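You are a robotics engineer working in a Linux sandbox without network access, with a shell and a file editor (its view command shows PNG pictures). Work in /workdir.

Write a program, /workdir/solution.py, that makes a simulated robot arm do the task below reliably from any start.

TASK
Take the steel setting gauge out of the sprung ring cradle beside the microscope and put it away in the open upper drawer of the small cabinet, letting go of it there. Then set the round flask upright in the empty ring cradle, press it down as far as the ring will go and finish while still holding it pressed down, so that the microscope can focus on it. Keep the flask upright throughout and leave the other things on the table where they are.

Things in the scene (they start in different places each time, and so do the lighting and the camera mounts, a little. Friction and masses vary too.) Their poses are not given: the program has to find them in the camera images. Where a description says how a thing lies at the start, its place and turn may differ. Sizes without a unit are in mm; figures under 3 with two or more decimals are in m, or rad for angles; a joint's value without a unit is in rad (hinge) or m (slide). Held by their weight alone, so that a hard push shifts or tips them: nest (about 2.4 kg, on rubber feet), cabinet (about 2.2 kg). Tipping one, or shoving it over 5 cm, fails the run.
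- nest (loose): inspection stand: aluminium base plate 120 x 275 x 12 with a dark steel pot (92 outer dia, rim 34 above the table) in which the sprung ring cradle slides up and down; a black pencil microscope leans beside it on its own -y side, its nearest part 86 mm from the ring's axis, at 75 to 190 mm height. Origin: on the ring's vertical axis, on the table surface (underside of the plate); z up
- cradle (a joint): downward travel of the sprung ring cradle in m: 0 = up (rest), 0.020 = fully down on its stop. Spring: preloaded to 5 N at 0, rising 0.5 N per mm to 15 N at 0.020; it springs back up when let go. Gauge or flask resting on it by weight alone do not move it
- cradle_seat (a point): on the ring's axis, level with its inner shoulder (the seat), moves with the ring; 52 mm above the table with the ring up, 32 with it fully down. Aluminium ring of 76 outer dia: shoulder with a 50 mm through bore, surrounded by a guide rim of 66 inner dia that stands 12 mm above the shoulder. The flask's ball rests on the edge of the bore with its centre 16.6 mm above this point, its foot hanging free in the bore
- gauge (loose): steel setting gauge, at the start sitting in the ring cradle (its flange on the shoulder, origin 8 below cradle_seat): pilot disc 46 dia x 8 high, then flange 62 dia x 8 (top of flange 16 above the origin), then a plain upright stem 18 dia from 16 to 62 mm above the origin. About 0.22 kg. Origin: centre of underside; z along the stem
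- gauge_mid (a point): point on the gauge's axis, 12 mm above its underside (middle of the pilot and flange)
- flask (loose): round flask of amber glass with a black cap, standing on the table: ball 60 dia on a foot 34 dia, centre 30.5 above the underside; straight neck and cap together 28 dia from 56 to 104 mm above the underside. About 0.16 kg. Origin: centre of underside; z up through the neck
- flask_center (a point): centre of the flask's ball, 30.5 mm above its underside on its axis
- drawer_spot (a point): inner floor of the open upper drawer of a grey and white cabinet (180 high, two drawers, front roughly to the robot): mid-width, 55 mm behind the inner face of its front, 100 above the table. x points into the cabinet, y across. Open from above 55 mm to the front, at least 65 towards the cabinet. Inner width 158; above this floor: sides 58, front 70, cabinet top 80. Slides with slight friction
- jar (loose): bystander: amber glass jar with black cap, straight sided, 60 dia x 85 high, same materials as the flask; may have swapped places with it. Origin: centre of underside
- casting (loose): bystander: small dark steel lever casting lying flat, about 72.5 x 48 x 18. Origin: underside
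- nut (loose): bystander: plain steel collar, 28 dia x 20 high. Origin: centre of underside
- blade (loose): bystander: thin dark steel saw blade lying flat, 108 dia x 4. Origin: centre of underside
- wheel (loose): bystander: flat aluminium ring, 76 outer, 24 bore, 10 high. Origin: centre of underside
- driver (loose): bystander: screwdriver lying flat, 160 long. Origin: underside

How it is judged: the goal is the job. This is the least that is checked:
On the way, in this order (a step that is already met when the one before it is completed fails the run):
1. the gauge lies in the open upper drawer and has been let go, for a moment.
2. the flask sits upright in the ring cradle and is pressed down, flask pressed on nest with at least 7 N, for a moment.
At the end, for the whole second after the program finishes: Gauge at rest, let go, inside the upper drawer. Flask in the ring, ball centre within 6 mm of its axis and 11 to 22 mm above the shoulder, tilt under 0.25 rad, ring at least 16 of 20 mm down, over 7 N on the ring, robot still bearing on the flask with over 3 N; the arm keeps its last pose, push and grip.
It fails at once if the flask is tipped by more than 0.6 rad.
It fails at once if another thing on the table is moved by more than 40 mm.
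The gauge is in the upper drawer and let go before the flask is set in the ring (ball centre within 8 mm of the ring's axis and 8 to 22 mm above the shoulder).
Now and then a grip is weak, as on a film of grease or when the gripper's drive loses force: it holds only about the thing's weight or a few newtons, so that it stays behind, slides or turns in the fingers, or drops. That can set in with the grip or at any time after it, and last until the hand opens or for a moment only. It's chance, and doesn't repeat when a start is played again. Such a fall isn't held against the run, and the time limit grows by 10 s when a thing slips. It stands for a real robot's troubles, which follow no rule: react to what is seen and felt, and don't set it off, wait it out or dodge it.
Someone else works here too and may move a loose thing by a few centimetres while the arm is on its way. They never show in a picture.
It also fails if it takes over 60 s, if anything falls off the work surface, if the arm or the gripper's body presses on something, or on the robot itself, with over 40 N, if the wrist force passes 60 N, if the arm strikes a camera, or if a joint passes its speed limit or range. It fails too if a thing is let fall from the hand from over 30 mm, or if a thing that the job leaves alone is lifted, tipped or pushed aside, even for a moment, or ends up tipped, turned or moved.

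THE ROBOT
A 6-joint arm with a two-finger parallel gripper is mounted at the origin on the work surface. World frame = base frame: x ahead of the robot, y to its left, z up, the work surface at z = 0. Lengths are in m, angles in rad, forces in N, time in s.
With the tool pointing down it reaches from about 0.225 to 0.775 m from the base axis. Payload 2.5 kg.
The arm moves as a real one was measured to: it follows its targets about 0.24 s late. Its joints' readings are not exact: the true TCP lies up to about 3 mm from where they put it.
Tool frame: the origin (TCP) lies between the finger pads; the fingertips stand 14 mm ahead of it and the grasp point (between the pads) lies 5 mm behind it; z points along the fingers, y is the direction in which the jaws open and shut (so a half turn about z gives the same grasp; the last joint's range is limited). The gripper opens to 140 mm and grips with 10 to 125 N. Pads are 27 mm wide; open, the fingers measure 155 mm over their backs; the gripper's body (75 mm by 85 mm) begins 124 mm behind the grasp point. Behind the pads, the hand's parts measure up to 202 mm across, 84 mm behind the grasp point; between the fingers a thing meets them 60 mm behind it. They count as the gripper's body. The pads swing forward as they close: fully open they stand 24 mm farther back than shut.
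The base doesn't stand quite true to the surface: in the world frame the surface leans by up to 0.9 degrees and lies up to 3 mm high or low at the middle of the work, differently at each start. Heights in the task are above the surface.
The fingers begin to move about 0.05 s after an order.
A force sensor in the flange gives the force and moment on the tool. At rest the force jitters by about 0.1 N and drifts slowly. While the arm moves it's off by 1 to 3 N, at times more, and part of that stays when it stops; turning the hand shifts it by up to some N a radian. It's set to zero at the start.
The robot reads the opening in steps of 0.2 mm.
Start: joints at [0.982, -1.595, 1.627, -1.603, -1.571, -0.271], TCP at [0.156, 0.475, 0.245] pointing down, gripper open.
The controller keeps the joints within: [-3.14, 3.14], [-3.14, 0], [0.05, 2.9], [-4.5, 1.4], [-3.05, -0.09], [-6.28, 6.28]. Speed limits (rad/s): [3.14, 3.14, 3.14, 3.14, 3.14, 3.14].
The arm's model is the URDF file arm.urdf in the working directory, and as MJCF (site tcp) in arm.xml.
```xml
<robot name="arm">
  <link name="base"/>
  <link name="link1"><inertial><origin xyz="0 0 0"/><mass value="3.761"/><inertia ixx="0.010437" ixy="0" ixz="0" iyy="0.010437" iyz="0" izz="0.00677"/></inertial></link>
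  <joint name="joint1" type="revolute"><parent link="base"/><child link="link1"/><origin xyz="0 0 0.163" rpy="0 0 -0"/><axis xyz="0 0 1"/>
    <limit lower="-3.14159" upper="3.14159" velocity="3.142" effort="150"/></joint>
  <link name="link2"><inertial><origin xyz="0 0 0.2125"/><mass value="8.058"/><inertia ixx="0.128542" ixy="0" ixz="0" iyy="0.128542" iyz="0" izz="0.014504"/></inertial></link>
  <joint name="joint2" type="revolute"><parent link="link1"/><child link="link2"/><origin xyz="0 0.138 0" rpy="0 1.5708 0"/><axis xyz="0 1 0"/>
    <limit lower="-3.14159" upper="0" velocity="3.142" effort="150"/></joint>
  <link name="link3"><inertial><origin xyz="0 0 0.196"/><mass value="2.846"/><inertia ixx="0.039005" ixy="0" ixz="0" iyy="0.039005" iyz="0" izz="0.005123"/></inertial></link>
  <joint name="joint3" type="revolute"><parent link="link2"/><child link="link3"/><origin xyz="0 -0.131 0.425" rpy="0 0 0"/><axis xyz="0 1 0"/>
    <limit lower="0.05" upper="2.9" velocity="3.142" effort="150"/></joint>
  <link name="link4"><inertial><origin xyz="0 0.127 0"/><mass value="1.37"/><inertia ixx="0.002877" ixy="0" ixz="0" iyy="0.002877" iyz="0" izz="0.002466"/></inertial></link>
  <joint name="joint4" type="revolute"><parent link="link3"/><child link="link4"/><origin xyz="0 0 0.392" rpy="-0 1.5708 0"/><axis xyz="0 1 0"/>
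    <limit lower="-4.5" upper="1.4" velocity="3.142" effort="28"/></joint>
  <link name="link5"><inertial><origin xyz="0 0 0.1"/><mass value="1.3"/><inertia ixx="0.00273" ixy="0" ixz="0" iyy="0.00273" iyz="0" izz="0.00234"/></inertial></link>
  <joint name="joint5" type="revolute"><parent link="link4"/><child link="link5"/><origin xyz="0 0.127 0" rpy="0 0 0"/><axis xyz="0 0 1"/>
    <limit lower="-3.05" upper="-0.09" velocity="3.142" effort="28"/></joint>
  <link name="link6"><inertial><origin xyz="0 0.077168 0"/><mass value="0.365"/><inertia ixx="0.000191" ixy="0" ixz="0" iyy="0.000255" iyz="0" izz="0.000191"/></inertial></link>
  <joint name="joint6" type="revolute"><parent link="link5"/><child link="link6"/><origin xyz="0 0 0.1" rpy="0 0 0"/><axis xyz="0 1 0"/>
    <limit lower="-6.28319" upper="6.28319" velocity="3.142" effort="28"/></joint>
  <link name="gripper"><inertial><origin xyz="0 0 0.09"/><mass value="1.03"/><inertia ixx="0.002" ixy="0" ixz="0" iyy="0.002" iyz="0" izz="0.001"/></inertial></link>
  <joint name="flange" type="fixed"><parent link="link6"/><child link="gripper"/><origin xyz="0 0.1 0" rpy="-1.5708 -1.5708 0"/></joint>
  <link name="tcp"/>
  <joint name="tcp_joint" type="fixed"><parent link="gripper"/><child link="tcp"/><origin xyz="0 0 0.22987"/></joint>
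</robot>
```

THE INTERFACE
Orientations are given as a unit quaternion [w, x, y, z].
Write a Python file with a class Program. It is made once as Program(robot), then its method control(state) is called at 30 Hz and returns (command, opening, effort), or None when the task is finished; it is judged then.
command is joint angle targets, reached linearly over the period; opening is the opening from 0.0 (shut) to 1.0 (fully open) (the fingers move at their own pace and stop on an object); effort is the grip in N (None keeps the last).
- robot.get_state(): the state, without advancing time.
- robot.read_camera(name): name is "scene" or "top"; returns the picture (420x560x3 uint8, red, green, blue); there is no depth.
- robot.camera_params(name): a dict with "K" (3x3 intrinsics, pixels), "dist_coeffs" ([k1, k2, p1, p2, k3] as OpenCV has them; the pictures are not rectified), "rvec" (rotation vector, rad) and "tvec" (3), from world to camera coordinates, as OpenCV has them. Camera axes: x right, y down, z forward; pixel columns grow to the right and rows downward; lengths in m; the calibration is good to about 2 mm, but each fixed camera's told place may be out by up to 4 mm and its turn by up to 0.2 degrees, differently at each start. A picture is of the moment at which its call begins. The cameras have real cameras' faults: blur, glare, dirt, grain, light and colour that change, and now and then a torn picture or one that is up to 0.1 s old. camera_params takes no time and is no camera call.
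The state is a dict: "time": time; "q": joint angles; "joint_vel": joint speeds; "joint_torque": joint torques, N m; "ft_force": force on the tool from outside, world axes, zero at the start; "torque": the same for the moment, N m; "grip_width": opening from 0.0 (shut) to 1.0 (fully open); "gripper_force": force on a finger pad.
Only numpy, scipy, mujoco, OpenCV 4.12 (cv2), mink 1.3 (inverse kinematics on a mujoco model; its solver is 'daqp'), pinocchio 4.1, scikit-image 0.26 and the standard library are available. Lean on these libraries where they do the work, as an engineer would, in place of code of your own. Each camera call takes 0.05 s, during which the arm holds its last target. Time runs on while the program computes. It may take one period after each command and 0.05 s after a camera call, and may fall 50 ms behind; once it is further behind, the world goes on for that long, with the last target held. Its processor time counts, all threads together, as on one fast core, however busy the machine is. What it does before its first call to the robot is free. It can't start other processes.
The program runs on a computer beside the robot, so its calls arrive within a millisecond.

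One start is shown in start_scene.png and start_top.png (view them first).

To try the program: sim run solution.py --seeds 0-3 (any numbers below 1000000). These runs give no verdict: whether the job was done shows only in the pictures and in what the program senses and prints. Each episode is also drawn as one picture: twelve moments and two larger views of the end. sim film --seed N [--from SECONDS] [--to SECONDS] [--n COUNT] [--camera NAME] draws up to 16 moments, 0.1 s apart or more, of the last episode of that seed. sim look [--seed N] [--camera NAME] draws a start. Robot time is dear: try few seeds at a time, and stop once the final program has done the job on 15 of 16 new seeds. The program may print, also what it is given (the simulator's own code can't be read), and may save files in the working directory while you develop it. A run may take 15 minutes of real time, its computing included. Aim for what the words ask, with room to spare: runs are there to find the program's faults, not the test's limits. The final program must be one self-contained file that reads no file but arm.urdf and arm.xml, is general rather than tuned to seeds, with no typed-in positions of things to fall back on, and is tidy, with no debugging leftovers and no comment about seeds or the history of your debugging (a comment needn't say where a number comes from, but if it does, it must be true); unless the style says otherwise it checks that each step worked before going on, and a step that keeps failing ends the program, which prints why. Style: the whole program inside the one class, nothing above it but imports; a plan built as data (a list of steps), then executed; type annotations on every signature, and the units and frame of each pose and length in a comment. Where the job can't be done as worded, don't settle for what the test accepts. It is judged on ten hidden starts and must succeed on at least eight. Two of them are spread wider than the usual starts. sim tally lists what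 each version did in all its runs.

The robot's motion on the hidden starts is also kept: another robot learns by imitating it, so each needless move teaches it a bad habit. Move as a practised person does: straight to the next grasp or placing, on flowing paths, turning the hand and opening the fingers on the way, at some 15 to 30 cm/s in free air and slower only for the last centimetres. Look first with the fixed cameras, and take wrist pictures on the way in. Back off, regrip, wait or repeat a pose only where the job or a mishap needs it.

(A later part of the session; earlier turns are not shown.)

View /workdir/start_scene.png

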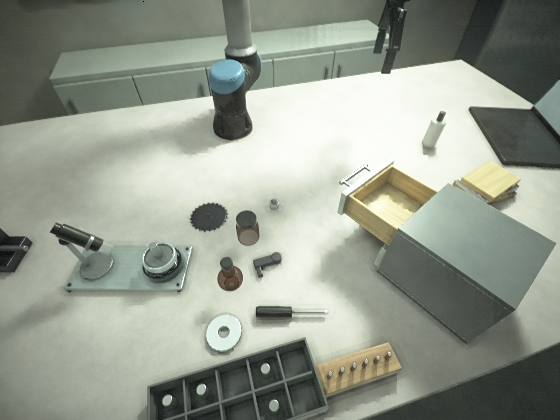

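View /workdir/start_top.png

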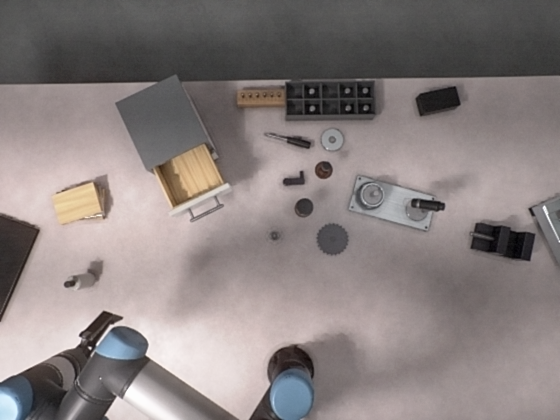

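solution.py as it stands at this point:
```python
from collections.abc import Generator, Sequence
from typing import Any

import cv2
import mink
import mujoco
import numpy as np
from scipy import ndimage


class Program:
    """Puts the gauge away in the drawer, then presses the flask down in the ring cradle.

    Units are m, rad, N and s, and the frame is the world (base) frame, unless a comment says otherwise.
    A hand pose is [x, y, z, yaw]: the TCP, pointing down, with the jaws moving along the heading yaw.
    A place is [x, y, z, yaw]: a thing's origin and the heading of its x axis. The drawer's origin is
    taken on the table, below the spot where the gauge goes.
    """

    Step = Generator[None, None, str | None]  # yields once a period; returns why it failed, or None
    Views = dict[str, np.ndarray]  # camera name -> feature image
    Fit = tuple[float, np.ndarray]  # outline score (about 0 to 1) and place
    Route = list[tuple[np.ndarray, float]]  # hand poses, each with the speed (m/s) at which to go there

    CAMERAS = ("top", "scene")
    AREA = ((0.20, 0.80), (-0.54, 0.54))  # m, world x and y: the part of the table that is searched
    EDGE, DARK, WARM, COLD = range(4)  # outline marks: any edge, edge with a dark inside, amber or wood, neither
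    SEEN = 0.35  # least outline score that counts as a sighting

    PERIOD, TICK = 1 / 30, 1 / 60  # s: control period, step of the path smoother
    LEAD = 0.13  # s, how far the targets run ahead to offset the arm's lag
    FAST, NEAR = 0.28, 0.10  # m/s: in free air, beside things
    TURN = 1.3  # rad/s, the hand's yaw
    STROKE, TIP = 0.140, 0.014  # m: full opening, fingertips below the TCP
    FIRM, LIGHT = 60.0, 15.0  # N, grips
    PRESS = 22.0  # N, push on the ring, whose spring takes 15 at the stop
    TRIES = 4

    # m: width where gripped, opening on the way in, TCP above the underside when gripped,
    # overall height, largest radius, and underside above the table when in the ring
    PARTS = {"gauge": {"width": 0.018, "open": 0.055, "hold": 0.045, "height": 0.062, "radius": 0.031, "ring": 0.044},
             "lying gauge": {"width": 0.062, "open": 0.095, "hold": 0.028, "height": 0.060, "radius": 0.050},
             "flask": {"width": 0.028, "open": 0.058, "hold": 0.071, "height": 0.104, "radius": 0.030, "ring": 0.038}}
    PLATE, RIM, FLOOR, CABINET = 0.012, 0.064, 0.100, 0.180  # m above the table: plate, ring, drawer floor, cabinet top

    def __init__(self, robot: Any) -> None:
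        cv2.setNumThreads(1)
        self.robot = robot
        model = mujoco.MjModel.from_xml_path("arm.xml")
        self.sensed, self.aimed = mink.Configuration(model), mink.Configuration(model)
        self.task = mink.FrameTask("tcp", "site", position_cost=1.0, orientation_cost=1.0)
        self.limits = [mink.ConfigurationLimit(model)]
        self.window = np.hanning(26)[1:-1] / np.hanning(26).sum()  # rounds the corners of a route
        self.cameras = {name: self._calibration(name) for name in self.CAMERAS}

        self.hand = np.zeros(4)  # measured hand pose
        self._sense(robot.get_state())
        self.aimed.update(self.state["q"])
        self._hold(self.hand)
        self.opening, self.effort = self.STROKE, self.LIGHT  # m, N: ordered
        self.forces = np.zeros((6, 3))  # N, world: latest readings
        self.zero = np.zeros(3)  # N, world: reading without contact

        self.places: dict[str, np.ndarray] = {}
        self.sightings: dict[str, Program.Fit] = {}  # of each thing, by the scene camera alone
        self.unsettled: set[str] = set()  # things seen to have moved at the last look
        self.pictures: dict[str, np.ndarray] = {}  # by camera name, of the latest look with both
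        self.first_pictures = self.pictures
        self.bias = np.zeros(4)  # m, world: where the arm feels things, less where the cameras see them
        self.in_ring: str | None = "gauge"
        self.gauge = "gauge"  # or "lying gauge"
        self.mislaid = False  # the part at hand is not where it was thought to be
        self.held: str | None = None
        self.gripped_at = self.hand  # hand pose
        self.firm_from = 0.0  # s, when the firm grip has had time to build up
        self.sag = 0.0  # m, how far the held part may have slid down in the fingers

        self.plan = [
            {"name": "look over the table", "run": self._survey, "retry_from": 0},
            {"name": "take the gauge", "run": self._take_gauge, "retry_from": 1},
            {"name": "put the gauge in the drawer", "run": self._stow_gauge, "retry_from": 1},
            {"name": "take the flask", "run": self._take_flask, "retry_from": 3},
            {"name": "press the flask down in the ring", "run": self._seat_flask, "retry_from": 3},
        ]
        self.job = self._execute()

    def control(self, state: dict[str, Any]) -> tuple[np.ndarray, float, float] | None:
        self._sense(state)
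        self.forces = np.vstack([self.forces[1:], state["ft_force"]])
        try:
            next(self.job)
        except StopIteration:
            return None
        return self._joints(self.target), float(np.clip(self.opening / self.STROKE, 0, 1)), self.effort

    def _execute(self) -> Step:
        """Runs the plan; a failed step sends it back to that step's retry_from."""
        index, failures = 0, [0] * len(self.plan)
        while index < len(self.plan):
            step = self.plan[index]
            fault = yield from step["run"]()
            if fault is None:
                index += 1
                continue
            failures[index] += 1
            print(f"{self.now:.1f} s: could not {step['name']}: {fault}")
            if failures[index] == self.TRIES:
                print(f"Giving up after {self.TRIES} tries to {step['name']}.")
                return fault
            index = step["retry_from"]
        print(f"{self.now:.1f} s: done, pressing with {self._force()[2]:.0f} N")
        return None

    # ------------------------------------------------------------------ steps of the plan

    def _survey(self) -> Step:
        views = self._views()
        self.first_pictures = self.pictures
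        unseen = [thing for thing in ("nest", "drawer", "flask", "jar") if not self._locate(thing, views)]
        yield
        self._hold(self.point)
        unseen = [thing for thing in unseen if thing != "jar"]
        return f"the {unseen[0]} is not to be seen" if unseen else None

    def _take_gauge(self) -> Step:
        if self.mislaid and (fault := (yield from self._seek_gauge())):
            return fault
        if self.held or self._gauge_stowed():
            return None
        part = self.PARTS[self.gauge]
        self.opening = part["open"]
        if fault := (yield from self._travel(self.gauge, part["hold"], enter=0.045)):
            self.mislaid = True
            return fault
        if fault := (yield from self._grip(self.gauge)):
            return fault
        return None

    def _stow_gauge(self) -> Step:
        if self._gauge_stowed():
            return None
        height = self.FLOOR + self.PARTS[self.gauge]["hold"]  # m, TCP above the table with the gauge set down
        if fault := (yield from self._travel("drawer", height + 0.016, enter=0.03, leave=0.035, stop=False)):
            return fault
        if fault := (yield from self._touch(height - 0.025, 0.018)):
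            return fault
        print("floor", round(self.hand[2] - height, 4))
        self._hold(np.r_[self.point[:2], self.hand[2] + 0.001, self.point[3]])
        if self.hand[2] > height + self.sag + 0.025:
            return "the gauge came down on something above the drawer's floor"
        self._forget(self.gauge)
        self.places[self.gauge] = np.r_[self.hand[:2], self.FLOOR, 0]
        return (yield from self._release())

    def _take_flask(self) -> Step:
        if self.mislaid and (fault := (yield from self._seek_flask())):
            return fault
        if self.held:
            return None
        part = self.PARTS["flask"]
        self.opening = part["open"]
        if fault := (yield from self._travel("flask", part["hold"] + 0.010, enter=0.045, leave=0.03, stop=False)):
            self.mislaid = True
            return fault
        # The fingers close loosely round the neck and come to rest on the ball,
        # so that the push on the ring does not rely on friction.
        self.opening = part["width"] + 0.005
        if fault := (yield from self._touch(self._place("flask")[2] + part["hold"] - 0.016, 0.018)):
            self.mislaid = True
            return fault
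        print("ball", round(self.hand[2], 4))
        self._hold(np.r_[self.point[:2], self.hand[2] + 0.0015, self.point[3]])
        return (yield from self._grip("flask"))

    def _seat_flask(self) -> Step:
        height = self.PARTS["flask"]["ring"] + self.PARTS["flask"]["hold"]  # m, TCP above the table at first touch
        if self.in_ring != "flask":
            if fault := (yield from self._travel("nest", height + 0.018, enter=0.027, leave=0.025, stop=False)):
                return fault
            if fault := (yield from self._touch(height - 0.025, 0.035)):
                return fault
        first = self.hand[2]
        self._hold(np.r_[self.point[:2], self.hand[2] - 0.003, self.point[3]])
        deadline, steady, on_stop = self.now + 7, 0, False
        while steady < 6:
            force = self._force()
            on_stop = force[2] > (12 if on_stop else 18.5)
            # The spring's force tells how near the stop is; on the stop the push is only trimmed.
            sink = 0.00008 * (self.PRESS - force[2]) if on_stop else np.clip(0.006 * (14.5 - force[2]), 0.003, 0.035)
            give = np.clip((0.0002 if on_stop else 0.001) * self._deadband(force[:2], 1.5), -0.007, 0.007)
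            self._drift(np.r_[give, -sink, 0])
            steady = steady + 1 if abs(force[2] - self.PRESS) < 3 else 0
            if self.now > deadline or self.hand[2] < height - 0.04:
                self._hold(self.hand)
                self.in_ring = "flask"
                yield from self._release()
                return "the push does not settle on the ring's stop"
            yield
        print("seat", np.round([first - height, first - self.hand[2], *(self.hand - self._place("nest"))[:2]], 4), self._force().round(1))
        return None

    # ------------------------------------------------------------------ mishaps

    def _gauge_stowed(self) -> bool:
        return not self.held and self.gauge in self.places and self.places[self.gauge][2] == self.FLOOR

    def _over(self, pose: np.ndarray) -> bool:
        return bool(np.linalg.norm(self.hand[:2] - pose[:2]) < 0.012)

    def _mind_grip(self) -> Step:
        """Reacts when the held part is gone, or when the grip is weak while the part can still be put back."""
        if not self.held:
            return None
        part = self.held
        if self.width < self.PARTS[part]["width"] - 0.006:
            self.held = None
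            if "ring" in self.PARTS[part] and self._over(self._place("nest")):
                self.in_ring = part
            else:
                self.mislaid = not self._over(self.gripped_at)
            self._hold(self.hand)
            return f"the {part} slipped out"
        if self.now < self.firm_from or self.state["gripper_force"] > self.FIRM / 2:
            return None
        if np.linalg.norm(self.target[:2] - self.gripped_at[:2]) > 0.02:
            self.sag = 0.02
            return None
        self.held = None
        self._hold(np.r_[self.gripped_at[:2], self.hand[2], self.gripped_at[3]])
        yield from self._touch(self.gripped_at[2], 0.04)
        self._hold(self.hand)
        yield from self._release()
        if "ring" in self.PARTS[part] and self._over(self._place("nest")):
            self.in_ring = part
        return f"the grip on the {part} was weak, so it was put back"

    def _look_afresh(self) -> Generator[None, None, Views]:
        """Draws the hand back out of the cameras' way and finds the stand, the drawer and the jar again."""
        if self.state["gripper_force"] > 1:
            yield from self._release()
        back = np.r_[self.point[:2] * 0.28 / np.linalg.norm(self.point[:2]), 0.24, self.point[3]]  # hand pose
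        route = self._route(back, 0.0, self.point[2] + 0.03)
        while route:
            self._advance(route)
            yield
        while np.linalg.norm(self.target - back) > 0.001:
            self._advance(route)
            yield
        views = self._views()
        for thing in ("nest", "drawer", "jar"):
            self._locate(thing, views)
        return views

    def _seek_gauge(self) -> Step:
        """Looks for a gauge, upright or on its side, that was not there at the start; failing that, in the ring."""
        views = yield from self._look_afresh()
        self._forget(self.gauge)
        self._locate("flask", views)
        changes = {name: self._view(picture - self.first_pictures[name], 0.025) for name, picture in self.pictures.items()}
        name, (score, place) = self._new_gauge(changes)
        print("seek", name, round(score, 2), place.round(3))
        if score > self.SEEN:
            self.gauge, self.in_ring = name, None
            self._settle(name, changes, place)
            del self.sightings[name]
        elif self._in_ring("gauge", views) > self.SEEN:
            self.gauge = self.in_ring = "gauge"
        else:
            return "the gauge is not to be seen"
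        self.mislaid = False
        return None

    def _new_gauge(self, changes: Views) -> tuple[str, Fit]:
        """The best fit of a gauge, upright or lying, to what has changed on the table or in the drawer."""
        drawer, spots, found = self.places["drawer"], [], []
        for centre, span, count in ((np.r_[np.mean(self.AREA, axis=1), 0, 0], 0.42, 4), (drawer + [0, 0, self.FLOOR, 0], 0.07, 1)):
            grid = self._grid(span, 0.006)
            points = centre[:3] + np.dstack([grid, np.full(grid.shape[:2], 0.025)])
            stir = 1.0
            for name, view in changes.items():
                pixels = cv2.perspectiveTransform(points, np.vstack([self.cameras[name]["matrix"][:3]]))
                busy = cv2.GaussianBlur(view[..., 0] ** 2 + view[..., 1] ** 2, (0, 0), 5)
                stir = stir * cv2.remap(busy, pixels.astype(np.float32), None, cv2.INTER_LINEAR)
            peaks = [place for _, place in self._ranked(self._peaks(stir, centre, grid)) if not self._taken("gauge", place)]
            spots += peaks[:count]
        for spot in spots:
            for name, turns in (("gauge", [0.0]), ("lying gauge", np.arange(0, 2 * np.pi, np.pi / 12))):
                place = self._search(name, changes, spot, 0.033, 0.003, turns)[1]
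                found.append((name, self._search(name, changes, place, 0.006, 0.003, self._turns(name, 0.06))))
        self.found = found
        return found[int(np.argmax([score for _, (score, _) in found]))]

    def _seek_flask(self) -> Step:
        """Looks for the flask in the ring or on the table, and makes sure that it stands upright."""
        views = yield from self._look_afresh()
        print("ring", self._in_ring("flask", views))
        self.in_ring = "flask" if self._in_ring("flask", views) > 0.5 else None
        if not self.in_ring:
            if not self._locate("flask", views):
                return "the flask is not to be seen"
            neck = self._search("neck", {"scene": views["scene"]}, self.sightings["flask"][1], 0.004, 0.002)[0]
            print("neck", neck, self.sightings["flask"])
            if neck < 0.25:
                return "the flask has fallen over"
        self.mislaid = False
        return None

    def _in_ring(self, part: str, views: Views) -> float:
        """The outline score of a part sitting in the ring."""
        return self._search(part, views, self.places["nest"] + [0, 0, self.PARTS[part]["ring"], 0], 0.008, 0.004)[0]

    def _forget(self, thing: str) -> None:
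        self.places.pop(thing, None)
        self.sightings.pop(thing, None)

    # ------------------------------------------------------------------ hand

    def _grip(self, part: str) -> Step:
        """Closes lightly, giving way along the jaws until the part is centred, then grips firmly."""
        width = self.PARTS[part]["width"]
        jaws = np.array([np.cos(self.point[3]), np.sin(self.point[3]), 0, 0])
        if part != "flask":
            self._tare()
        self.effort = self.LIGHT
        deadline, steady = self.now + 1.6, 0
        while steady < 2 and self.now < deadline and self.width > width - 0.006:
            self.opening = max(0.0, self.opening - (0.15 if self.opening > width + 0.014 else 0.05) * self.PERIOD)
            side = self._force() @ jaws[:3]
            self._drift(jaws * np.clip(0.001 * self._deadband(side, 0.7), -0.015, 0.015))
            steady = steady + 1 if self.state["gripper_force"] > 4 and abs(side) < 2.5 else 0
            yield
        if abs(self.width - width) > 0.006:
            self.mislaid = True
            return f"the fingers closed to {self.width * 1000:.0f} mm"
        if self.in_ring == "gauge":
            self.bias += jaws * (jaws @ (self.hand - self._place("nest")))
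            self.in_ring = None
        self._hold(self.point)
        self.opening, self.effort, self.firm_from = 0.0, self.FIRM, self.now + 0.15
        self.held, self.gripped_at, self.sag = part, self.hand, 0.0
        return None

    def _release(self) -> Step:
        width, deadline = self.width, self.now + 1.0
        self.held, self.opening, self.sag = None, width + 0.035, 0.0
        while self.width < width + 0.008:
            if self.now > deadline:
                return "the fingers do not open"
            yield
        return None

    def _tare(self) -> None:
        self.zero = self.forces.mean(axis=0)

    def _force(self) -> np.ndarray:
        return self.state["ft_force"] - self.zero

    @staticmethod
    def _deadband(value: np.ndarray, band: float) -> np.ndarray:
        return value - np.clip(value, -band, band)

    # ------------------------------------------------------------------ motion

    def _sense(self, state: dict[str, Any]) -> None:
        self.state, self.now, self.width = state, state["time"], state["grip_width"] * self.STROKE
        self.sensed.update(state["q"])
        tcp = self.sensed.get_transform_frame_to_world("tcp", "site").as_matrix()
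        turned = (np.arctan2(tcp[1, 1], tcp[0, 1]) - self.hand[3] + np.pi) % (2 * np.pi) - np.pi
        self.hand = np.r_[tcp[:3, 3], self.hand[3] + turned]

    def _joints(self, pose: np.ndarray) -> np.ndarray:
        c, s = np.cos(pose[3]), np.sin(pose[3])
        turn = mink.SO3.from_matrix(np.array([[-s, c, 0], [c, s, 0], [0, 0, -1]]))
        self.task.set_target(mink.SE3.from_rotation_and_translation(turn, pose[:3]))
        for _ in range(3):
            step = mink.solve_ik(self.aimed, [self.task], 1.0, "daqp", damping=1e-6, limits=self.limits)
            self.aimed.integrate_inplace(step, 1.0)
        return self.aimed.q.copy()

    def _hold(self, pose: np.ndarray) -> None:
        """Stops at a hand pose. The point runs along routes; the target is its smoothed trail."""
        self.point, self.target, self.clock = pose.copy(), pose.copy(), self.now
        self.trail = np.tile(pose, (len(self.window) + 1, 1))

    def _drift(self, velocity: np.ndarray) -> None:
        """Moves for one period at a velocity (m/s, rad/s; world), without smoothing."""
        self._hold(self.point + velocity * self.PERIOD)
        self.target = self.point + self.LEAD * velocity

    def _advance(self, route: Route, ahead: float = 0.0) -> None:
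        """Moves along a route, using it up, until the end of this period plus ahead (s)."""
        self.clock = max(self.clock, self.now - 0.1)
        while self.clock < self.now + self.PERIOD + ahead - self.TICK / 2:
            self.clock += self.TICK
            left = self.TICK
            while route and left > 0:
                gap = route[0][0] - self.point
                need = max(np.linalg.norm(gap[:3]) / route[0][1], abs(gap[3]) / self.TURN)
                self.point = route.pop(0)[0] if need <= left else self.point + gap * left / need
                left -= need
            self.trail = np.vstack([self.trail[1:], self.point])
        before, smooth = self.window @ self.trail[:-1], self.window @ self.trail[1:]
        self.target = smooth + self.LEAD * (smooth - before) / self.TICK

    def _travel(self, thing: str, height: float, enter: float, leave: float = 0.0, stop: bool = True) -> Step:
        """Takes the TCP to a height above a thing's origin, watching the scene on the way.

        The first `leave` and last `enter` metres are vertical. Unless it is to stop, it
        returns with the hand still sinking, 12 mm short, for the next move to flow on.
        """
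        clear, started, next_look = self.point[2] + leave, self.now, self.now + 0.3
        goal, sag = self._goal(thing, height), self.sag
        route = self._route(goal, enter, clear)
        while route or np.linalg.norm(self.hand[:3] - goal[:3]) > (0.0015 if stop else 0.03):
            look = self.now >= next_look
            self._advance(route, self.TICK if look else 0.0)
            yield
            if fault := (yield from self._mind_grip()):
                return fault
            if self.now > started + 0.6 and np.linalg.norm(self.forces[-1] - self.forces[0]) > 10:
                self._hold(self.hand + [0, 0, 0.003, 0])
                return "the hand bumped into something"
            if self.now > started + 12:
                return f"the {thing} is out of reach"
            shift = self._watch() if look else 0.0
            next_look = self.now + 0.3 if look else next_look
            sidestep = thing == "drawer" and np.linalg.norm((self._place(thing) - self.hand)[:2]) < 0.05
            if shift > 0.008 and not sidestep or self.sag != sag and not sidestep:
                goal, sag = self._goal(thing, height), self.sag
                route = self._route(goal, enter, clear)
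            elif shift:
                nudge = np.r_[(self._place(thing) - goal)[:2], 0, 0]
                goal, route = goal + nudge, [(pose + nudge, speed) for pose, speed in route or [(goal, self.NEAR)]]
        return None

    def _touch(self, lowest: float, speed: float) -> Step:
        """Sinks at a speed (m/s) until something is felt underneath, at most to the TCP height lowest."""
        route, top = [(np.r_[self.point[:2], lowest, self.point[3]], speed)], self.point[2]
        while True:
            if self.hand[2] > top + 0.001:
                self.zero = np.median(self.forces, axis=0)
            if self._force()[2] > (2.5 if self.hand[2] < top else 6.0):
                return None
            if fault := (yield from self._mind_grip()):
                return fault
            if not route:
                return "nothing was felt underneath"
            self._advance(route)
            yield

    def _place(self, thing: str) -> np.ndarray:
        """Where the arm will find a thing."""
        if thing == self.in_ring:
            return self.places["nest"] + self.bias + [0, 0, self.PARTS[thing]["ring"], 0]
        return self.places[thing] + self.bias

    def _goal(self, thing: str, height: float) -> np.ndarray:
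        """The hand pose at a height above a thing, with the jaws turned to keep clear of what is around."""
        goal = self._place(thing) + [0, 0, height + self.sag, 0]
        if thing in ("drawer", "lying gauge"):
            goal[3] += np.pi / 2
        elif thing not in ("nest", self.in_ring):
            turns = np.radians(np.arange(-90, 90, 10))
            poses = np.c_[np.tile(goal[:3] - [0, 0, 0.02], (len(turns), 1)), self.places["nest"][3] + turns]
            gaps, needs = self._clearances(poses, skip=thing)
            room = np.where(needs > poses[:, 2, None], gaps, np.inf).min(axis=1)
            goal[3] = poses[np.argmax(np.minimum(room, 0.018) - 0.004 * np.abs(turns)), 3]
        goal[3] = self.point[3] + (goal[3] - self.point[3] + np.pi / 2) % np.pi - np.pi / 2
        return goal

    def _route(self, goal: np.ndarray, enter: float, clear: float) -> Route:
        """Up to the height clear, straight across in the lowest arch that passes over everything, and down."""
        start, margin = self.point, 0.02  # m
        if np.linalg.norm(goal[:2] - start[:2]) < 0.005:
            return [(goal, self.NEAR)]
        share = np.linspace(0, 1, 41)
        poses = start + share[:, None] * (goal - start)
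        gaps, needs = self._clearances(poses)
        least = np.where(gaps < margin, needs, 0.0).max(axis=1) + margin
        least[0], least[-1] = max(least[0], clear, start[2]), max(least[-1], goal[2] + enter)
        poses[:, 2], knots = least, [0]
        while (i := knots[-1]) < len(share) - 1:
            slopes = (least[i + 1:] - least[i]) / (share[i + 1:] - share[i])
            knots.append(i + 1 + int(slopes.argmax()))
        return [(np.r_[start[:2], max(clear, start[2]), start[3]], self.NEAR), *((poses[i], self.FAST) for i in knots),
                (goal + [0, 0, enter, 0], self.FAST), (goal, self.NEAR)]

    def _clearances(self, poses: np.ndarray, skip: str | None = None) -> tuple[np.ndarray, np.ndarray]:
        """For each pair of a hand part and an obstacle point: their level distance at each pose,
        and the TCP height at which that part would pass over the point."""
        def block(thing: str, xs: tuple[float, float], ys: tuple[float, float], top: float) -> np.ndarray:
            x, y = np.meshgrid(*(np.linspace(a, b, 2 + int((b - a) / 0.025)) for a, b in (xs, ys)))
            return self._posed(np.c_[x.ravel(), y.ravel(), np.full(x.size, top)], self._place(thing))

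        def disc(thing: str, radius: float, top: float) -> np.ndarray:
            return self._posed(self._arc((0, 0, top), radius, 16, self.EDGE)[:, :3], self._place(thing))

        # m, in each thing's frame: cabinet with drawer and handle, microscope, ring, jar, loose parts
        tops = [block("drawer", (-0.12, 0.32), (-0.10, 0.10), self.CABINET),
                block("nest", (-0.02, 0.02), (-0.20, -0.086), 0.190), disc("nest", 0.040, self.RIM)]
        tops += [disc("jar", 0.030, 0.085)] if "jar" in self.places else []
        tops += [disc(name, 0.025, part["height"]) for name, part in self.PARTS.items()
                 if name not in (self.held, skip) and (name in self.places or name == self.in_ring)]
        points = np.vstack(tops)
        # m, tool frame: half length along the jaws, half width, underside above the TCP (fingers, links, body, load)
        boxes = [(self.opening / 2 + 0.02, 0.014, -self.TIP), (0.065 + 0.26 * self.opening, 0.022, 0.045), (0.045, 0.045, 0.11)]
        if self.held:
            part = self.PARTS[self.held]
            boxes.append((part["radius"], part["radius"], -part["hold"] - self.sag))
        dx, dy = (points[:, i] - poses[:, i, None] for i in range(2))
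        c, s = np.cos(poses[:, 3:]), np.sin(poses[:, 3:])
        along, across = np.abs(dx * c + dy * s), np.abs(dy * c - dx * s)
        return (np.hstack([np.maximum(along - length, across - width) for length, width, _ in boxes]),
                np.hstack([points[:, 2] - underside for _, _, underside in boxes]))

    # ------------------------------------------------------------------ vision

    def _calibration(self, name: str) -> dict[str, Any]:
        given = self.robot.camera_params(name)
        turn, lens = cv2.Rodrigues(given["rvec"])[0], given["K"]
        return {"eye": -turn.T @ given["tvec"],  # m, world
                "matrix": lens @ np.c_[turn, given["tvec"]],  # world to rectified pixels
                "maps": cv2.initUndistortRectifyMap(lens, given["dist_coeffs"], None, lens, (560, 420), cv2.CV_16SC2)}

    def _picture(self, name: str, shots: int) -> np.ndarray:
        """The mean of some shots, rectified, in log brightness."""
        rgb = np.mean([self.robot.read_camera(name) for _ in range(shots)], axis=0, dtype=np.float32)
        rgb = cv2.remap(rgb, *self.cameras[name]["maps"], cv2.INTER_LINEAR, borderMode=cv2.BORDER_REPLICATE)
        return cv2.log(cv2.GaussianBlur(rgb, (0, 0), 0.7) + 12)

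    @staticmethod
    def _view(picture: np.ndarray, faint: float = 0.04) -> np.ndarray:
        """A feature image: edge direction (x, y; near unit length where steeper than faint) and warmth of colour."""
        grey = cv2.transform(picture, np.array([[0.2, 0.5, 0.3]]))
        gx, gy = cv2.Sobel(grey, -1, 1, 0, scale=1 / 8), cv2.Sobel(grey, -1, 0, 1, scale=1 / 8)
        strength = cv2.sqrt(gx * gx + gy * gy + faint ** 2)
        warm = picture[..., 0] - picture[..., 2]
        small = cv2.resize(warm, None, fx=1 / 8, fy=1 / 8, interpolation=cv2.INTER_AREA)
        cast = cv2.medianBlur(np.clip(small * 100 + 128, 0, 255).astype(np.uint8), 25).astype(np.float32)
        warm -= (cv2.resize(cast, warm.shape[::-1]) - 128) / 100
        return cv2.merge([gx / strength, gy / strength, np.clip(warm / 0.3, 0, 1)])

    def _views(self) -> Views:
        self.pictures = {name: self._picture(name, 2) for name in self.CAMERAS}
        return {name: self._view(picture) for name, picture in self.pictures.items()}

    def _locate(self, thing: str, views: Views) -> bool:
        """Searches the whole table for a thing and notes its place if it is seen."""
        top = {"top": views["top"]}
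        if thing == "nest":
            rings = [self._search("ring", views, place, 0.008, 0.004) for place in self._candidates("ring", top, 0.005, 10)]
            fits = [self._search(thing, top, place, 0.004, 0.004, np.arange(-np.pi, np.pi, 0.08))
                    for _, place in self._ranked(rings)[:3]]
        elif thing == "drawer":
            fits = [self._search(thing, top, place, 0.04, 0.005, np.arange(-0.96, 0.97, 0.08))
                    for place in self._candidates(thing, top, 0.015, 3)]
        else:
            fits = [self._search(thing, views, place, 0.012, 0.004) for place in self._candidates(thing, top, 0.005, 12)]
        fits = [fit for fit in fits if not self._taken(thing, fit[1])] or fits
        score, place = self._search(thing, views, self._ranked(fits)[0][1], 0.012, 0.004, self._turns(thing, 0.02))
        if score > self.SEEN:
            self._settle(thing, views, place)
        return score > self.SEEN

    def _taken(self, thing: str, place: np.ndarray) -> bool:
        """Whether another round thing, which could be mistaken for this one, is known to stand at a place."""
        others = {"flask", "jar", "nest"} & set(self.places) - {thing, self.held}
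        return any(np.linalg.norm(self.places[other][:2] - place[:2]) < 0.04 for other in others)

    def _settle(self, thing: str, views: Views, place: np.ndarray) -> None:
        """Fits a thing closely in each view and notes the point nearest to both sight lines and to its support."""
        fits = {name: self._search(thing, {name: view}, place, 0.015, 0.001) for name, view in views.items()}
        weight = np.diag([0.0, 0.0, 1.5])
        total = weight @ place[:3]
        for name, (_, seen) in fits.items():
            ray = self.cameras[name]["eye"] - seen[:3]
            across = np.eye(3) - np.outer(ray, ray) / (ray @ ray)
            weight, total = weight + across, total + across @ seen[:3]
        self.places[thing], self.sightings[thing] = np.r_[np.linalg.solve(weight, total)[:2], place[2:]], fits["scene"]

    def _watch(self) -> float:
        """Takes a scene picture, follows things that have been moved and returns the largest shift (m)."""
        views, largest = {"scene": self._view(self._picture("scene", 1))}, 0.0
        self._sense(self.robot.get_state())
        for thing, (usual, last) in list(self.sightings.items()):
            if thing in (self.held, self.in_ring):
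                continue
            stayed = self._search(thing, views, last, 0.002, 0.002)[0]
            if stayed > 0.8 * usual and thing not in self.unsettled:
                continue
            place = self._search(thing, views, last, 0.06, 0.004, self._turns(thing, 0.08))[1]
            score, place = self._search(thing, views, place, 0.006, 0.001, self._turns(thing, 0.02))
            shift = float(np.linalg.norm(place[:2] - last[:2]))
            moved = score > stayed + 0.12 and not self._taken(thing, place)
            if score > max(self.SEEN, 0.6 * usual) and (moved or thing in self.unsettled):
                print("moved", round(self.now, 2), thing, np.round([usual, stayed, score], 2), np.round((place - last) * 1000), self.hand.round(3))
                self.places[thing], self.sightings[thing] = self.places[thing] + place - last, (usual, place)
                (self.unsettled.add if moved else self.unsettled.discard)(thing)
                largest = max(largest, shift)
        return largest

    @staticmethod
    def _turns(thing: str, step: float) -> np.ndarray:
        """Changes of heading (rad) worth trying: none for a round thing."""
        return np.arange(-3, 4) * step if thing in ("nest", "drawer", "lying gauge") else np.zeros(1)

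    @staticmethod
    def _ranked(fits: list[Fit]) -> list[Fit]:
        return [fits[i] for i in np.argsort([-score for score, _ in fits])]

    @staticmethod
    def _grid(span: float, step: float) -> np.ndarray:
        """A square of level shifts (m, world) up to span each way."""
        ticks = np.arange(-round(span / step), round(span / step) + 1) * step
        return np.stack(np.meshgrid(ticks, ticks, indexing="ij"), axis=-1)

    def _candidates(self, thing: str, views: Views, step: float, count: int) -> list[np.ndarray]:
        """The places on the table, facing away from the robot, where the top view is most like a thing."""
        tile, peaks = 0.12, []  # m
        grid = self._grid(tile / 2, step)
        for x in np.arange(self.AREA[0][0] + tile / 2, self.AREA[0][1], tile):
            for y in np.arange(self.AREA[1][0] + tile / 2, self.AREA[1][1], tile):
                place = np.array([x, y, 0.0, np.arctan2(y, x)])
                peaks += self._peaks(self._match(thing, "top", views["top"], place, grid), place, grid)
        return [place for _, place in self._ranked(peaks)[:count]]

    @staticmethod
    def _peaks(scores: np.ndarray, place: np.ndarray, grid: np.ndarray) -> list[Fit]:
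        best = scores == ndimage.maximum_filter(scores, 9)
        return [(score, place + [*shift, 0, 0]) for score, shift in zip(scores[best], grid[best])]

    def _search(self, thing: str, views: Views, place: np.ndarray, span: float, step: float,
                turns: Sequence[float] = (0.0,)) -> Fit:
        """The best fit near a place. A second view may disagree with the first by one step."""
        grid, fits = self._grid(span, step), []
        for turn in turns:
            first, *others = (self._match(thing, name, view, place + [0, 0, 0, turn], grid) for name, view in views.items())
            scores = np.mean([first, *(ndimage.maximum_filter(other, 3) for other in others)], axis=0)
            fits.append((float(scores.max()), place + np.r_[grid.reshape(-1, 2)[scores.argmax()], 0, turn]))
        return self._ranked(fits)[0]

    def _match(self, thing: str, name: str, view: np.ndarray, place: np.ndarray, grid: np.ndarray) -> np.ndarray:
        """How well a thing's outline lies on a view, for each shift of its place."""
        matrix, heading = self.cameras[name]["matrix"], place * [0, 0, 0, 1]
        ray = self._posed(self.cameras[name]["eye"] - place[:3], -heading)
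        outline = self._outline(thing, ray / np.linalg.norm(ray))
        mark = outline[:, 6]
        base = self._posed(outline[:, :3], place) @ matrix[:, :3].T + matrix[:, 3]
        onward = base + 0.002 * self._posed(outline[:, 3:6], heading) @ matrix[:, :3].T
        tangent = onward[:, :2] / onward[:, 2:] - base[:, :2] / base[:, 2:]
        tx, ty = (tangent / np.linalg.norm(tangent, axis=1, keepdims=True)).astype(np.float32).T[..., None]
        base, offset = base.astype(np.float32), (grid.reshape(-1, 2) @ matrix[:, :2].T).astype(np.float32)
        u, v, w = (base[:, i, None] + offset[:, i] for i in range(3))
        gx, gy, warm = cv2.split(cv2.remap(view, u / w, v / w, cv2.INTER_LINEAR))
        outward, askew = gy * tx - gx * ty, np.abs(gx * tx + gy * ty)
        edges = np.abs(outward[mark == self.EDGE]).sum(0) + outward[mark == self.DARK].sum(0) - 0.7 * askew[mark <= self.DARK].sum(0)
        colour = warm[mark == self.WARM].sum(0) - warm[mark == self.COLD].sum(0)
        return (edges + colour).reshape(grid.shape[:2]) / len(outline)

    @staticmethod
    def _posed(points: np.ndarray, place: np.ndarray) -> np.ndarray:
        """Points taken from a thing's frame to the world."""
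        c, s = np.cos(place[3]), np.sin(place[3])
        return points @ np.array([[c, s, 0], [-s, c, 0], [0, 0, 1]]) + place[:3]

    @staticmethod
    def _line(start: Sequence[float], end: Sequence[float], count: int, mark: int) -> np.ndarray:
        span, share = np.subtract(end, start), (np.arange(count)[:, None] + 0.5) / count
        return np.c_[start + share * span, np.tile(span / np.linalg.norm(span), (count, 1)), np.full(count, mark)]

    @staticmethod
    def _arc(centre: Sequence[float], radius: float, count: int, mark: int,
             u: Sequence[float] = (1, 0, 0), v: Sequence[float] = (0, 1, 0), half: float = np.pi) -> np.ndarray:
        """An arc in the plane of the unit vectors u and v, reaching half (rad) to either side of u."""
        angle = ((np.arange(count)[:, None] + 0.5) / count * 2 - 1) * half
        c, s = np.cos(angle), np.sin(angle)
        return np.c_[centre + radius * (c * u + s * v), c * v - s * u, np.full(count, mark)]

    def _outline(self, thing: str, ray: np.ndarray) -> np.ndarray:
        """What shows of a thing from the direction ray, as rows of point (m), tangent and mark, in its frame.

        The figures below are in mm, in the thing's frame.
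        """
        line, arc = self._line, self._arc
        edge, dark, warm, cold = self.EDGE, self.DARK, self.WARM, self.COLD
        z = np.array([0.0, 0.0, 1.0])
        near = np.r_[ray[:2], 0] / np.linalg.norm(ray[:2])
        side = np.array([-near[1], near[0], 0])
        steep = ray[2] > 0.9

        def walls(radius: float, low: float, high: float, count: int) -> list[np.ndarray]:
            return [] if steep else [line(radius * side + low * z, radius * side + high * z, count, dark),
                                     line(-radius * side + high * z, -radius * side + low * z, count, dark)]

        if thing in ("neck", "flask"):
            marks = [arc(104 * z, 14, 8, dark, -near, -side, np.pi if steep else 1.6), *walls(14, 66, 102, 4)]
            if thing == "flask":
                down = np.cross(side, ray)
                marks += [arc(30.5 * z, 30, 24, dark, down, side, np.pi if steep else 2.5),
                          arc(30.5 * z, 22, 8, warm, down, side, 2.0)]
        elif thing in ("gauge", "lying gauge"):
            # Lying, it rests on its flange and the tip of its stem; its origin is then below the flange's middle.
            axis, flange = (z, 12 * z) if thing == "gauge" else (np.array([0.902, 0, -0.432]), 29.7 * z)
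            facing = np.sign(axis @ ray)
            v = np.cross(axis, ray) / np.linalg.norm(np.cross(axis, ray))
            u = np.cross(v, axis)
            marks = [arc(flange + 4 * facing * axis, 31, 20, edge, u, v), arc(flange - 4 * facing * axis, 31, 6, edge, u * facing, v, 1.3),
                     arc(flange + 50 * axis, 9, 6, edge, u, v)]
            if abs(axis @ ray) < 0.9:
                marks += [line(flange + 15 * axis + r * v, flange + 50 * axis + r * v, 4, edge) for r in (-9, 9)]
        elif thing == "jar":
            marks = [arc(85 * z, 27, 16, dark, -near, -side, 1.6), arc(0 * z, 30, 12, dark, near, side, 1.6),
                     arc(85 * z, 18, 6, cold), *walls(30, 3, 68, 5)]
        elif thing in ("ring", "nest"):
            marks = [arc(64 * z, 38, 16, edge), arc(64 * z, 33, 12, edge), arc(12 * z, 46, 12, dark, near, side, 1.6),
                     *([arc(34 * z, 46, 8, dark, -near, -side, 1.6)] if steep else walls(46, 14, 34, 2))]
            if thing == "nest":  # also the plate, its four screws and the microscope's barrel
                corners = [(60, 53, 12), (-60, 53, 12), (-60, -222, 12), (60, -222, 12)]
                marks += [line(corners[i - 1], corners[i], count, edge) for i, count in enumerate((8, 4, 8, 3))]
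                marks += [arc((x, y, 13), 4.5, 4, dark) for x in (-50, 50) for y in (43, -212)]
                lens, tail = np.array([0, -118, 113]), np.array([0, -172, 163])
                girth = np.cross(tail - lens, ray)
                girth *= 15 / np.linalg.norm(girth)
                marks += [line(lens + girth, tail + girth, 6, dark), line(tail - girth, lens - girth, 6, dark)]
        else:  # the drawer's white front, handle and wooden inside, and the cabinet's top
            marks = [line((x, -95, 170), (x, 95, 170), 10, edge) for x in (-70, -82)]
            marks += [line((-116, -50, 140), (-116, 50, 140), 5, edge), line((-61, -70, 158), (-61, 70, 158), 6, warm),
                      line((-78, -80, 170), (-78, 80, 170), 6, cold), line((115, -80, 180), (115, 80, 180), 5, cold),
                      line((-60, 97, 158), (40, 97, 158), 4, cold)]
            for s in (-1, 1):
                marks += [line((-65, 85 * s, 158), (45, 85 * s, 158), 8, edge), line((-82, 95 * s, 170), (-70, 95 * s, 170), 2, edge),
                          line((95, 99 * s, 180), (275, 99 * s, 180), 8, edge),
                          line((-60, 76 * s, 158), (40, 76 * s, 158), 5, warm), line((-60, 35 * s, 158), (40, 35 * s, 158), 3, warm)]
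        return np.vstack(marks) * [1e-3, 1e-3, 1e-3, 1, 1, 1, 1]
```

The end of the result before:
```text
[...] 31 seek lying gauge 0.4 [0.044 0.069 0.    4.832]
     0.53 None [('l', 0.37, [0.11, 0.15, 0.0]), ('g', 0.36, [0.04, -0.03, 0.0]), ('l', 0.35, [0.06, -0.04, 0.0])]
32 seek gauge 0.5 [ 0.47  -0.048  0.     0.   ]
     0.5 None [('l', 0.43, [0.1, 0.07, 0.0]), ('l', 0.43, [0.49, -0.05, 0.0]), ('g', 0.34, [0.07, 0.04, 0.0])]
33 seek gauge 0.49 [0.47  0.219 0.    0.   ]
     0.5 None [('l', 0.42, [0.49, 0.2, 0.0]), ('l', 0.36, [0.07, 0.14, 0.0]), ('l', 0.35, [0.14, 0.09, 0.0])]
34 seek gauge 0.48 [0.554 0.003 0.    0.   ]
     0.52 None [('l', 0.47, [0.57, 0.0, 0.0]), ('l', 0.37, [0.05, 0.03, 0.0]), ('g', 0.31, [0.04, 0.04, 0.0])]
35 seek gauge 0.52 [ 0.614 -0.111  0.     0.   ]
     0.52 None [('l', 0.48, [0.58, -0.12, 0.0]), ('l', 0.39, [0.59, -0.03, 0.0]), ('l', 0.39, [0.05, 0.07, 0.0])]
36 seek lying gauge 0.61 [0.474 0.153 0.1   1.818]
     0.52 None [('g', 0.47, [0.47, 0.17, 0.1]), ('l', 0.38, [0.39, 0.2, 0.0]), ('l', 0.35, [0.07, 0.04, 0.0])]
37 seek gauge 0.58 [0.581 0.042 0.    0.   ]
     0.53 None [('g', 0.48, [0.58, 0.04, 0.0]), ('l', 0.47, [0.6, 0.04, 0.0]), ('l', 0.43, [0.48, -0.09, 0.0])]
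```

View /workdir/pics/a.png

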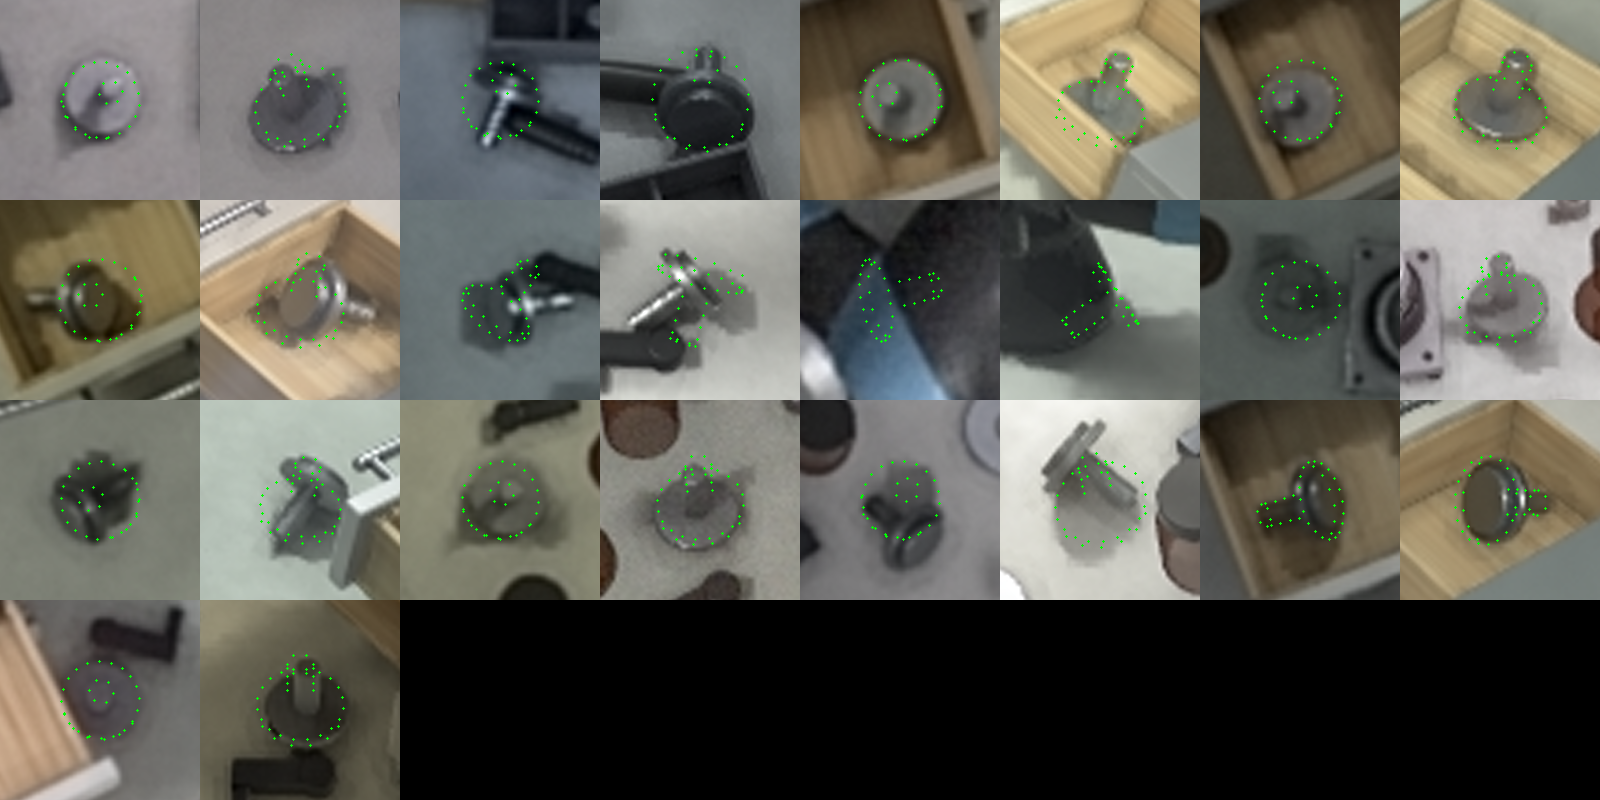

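```bash
cd /workdir; python - <<'E'
s=open('solution.py').read()
def rep(a,b):
    global s
    assert s.count(a)==1,a
    s=s.replace(a,b)
def between(a,b,new): rep(s[s.index(a):s.index(b)],new)
between('            facing = np.sign','        elif thing == "jar"','''            facing = np.sign(axis @ ray)
            v = np.cross(axis, ray) / np.linalg.norm(np.cross(axis, ray))
            u = np.cross(v, axis)
            stem = [arc(flange + 50 * axis, 9, 8, edge, u, v) if facing > 0 else arc(flange + 50 * axis, 9, 3, edge, u, v, 1.3)]
            if abs(axis @ ray) < 0.9:
                stem += [line(flange + 8 * axis + r * v, flange + 50 * axis + r * v, 8, edge) for r in (-9, 9)]
            stem = np.vstack(stem)
            if facing < 0:  # seen from underneath: the pilot shows, and the flange hides part of the stem
                pierced = stem[:, :3] - flange - np.outer((stem[:, :3] - flange) @ axis / (axis @ ray), ray)
                stem = np.vstack([stem[np.linalg.norm(pierced, axis=1) > 36], arc(flange - 12 * axis, 23, 10, edge, u, v)])
            marks = [arc(flange + 4 * facing * axis, 31, 10, edge, -u * facing, v, 1.6),
                     arc(flange - 4 * facing * axis, 31, 10, edge, u * facing, v, 1.6), stem]
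''')
rep('''            peaks = [place for _, place in self._ranked(self._peaks(stir, centre, grid)) if not self._taken("gauge", place)]
            spots += peaks[:count]
''','''            peaks = self._ranked(self._peaks(stir, centre, grid))
            spots += [place for _, place in peaks if np.linalg.norm(place[:2]) > 0.33 and not self._taken("gauge", place)][:count]
''')
rep('np.vstack([self.cameras[name]["matrix"][:3]])','self.cameras[name]["matrix"]')
rep('''        yield
        self._hold(self.point)
        unseen = [thing for thing in unseen if thing != "jar"]
''','''        unseen = [thing for thing in unseen if thing != "jar"]
        if not unseen:
            self._align(views)
        yield
        self._hold(self.point)
''')
rep('''    def _watch(self''','''    def _align(self, views: Views) -> None:
        """Shifts each camera's calibration so that both see the stand and the flask where they were settled."""
        for name, view in views.items():
            seen = [self._search(thing, {name: view}, self.places[thing], 0.015, 0.001)[1] - self.places[thing]
                    for thing in ("nest", "flask")]
            camera, offset = self.cameras[name], np.mean(seen, axis=0)[:3]
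            camera["matrix"][:, 3] += camera["matrix"][:, :3] @ offset
            camera["eye"] -= offset
            if name == "scene":
                for _, sighting in self.sightings.values():
                    sighting[:3] -= offset

    def _watch(self''')
open('solution.py','w').write(s)
E
OMP_NUM_THREADS=1 python off.py
```

View /workdir/pics/a.png

```text
25 seek gauge 0.44 [ 0.575 -0.183  0.     0.   ]
     0.51 None [('l', 0.43, [0.59, -0.18, 0.0]), ('l', 0.23, [0.57, -0.13, 0.0]), ('l', 0.17, [0.57, -0.07, 0.0])]
26 seek gauge 0.47 [ 0.785 -0.015  0.     0.   ]
     0.52 None [('l', 0.45, [0.79, -0.01, 0.0]), ('l', 0.33, [0.54, 0.31, 0.1]), ('l', 0.33, [0.51, 0.4, 0.0])]
27 seek gauge 0.59 [0.489 0.312 0.1   0.344]
     0.5 None [('g', 0.4, [0.5, 0.34, 0.0]), ('l', 0.39, [0.48, 0.3, 0.1]), ('l', 0.35, [0.4, 0.39, 0.0])]
28 seek gauge 0.51 [0.556 0.294 0.1   0.469]
     0.51 None [('l', 0.49, [0.57, 0.27, 0.1]), ('l', 0.38, [0.49, 0.32, 0.0]), ('g', 0.29, [0.56, 0.3, 0.0])]
29 seek gauge 0.48 [0.526 0.201 0.1   0.428]
     0.5 None [('l', 0.48, [0.54, 0.19, 0.1]), ('l', 0.42, [0.46, 0.23, 0.0]), ('g', 0.31, [0.44, 0.22, 0.0])]
30 seek lying gauge 0.41 [0.599 0.078 0.    2.88 ]
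     0.53 None [('g', 0.35, [0.58, 0.08, 0.0]), ('l', 0.18, [0.52, 0.04, 0.0]), ('l', 0.17, [0.4, 0.26, 0.1])]
31 seek lying gauge 0.35 [0.725 0.288 0.    2.356]
     0.51 gauge [('l', 0.34, [0.51, 0.34, 0.0]), ('g', 0.32, [0.72, 0.3, 0.0]), ('l', 0.29, [0.58, 0.3, 0.1])]
32 seek gauge 0.46 [ 0.47  -0.045  0.     0.   ]
     0.52 None [('l', 0.46, [0.49, -0.05, 0.0]), ('l', 0.3, [0.28, -0.32, 0.0]), ('l', 0.29, [0.28, -0.32, 0.0])]
33 seek gauge 0.47 [0.47  0.219 0.    0.   ]
     0.52 None [('l', 0.46, [0.5, 0.2, 0.0]), ('l', 0.34, [0.47, -0.35, 0.0]), ('l', 0.29, [0.39, 0.39, 0.0])]
34 seek gauge 0.5 [0.557 0.003 0.    0.   ]
     0.49 None [('l', 0.44, [0.56, 0.01, 0.0]), ('l', 0.21, [0.87, -0.06, 0.0]), ('g', 0.18, [0.84, -0.02, 0.0])]
35 seek lying gauge 0.55 [ 0.584 -0.123  0.     0.725]
     0.54 None [('g', 0.49, [0.61, -0.11, 0.0]), ('l', 0.38, [0.57, -0.0, 0.0]), ('l', 0.33, [0.51, 0.18, 0.0])]
36 seek lying gauge 0.62 [0.479 0.153 0.1   1.998]
     0.53 None [('g', 0.45, [0.47, 0.17, 0.1]), ('l', 0.4, [0.39, 0.2, 0.0]), ('g', 0.25, [0.39, 0.21, 0.0])]
37 seek gauge 0.58 [0.581 0.045 0.    0.   ]
     0.51 None [('l', 0.42, [0.55, -0.03, 0.0]), ('l', 0.41, [0.59, 0.03, 0.0]), ('l', 0.4, [0.48, -0.09, 0.0])]
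```

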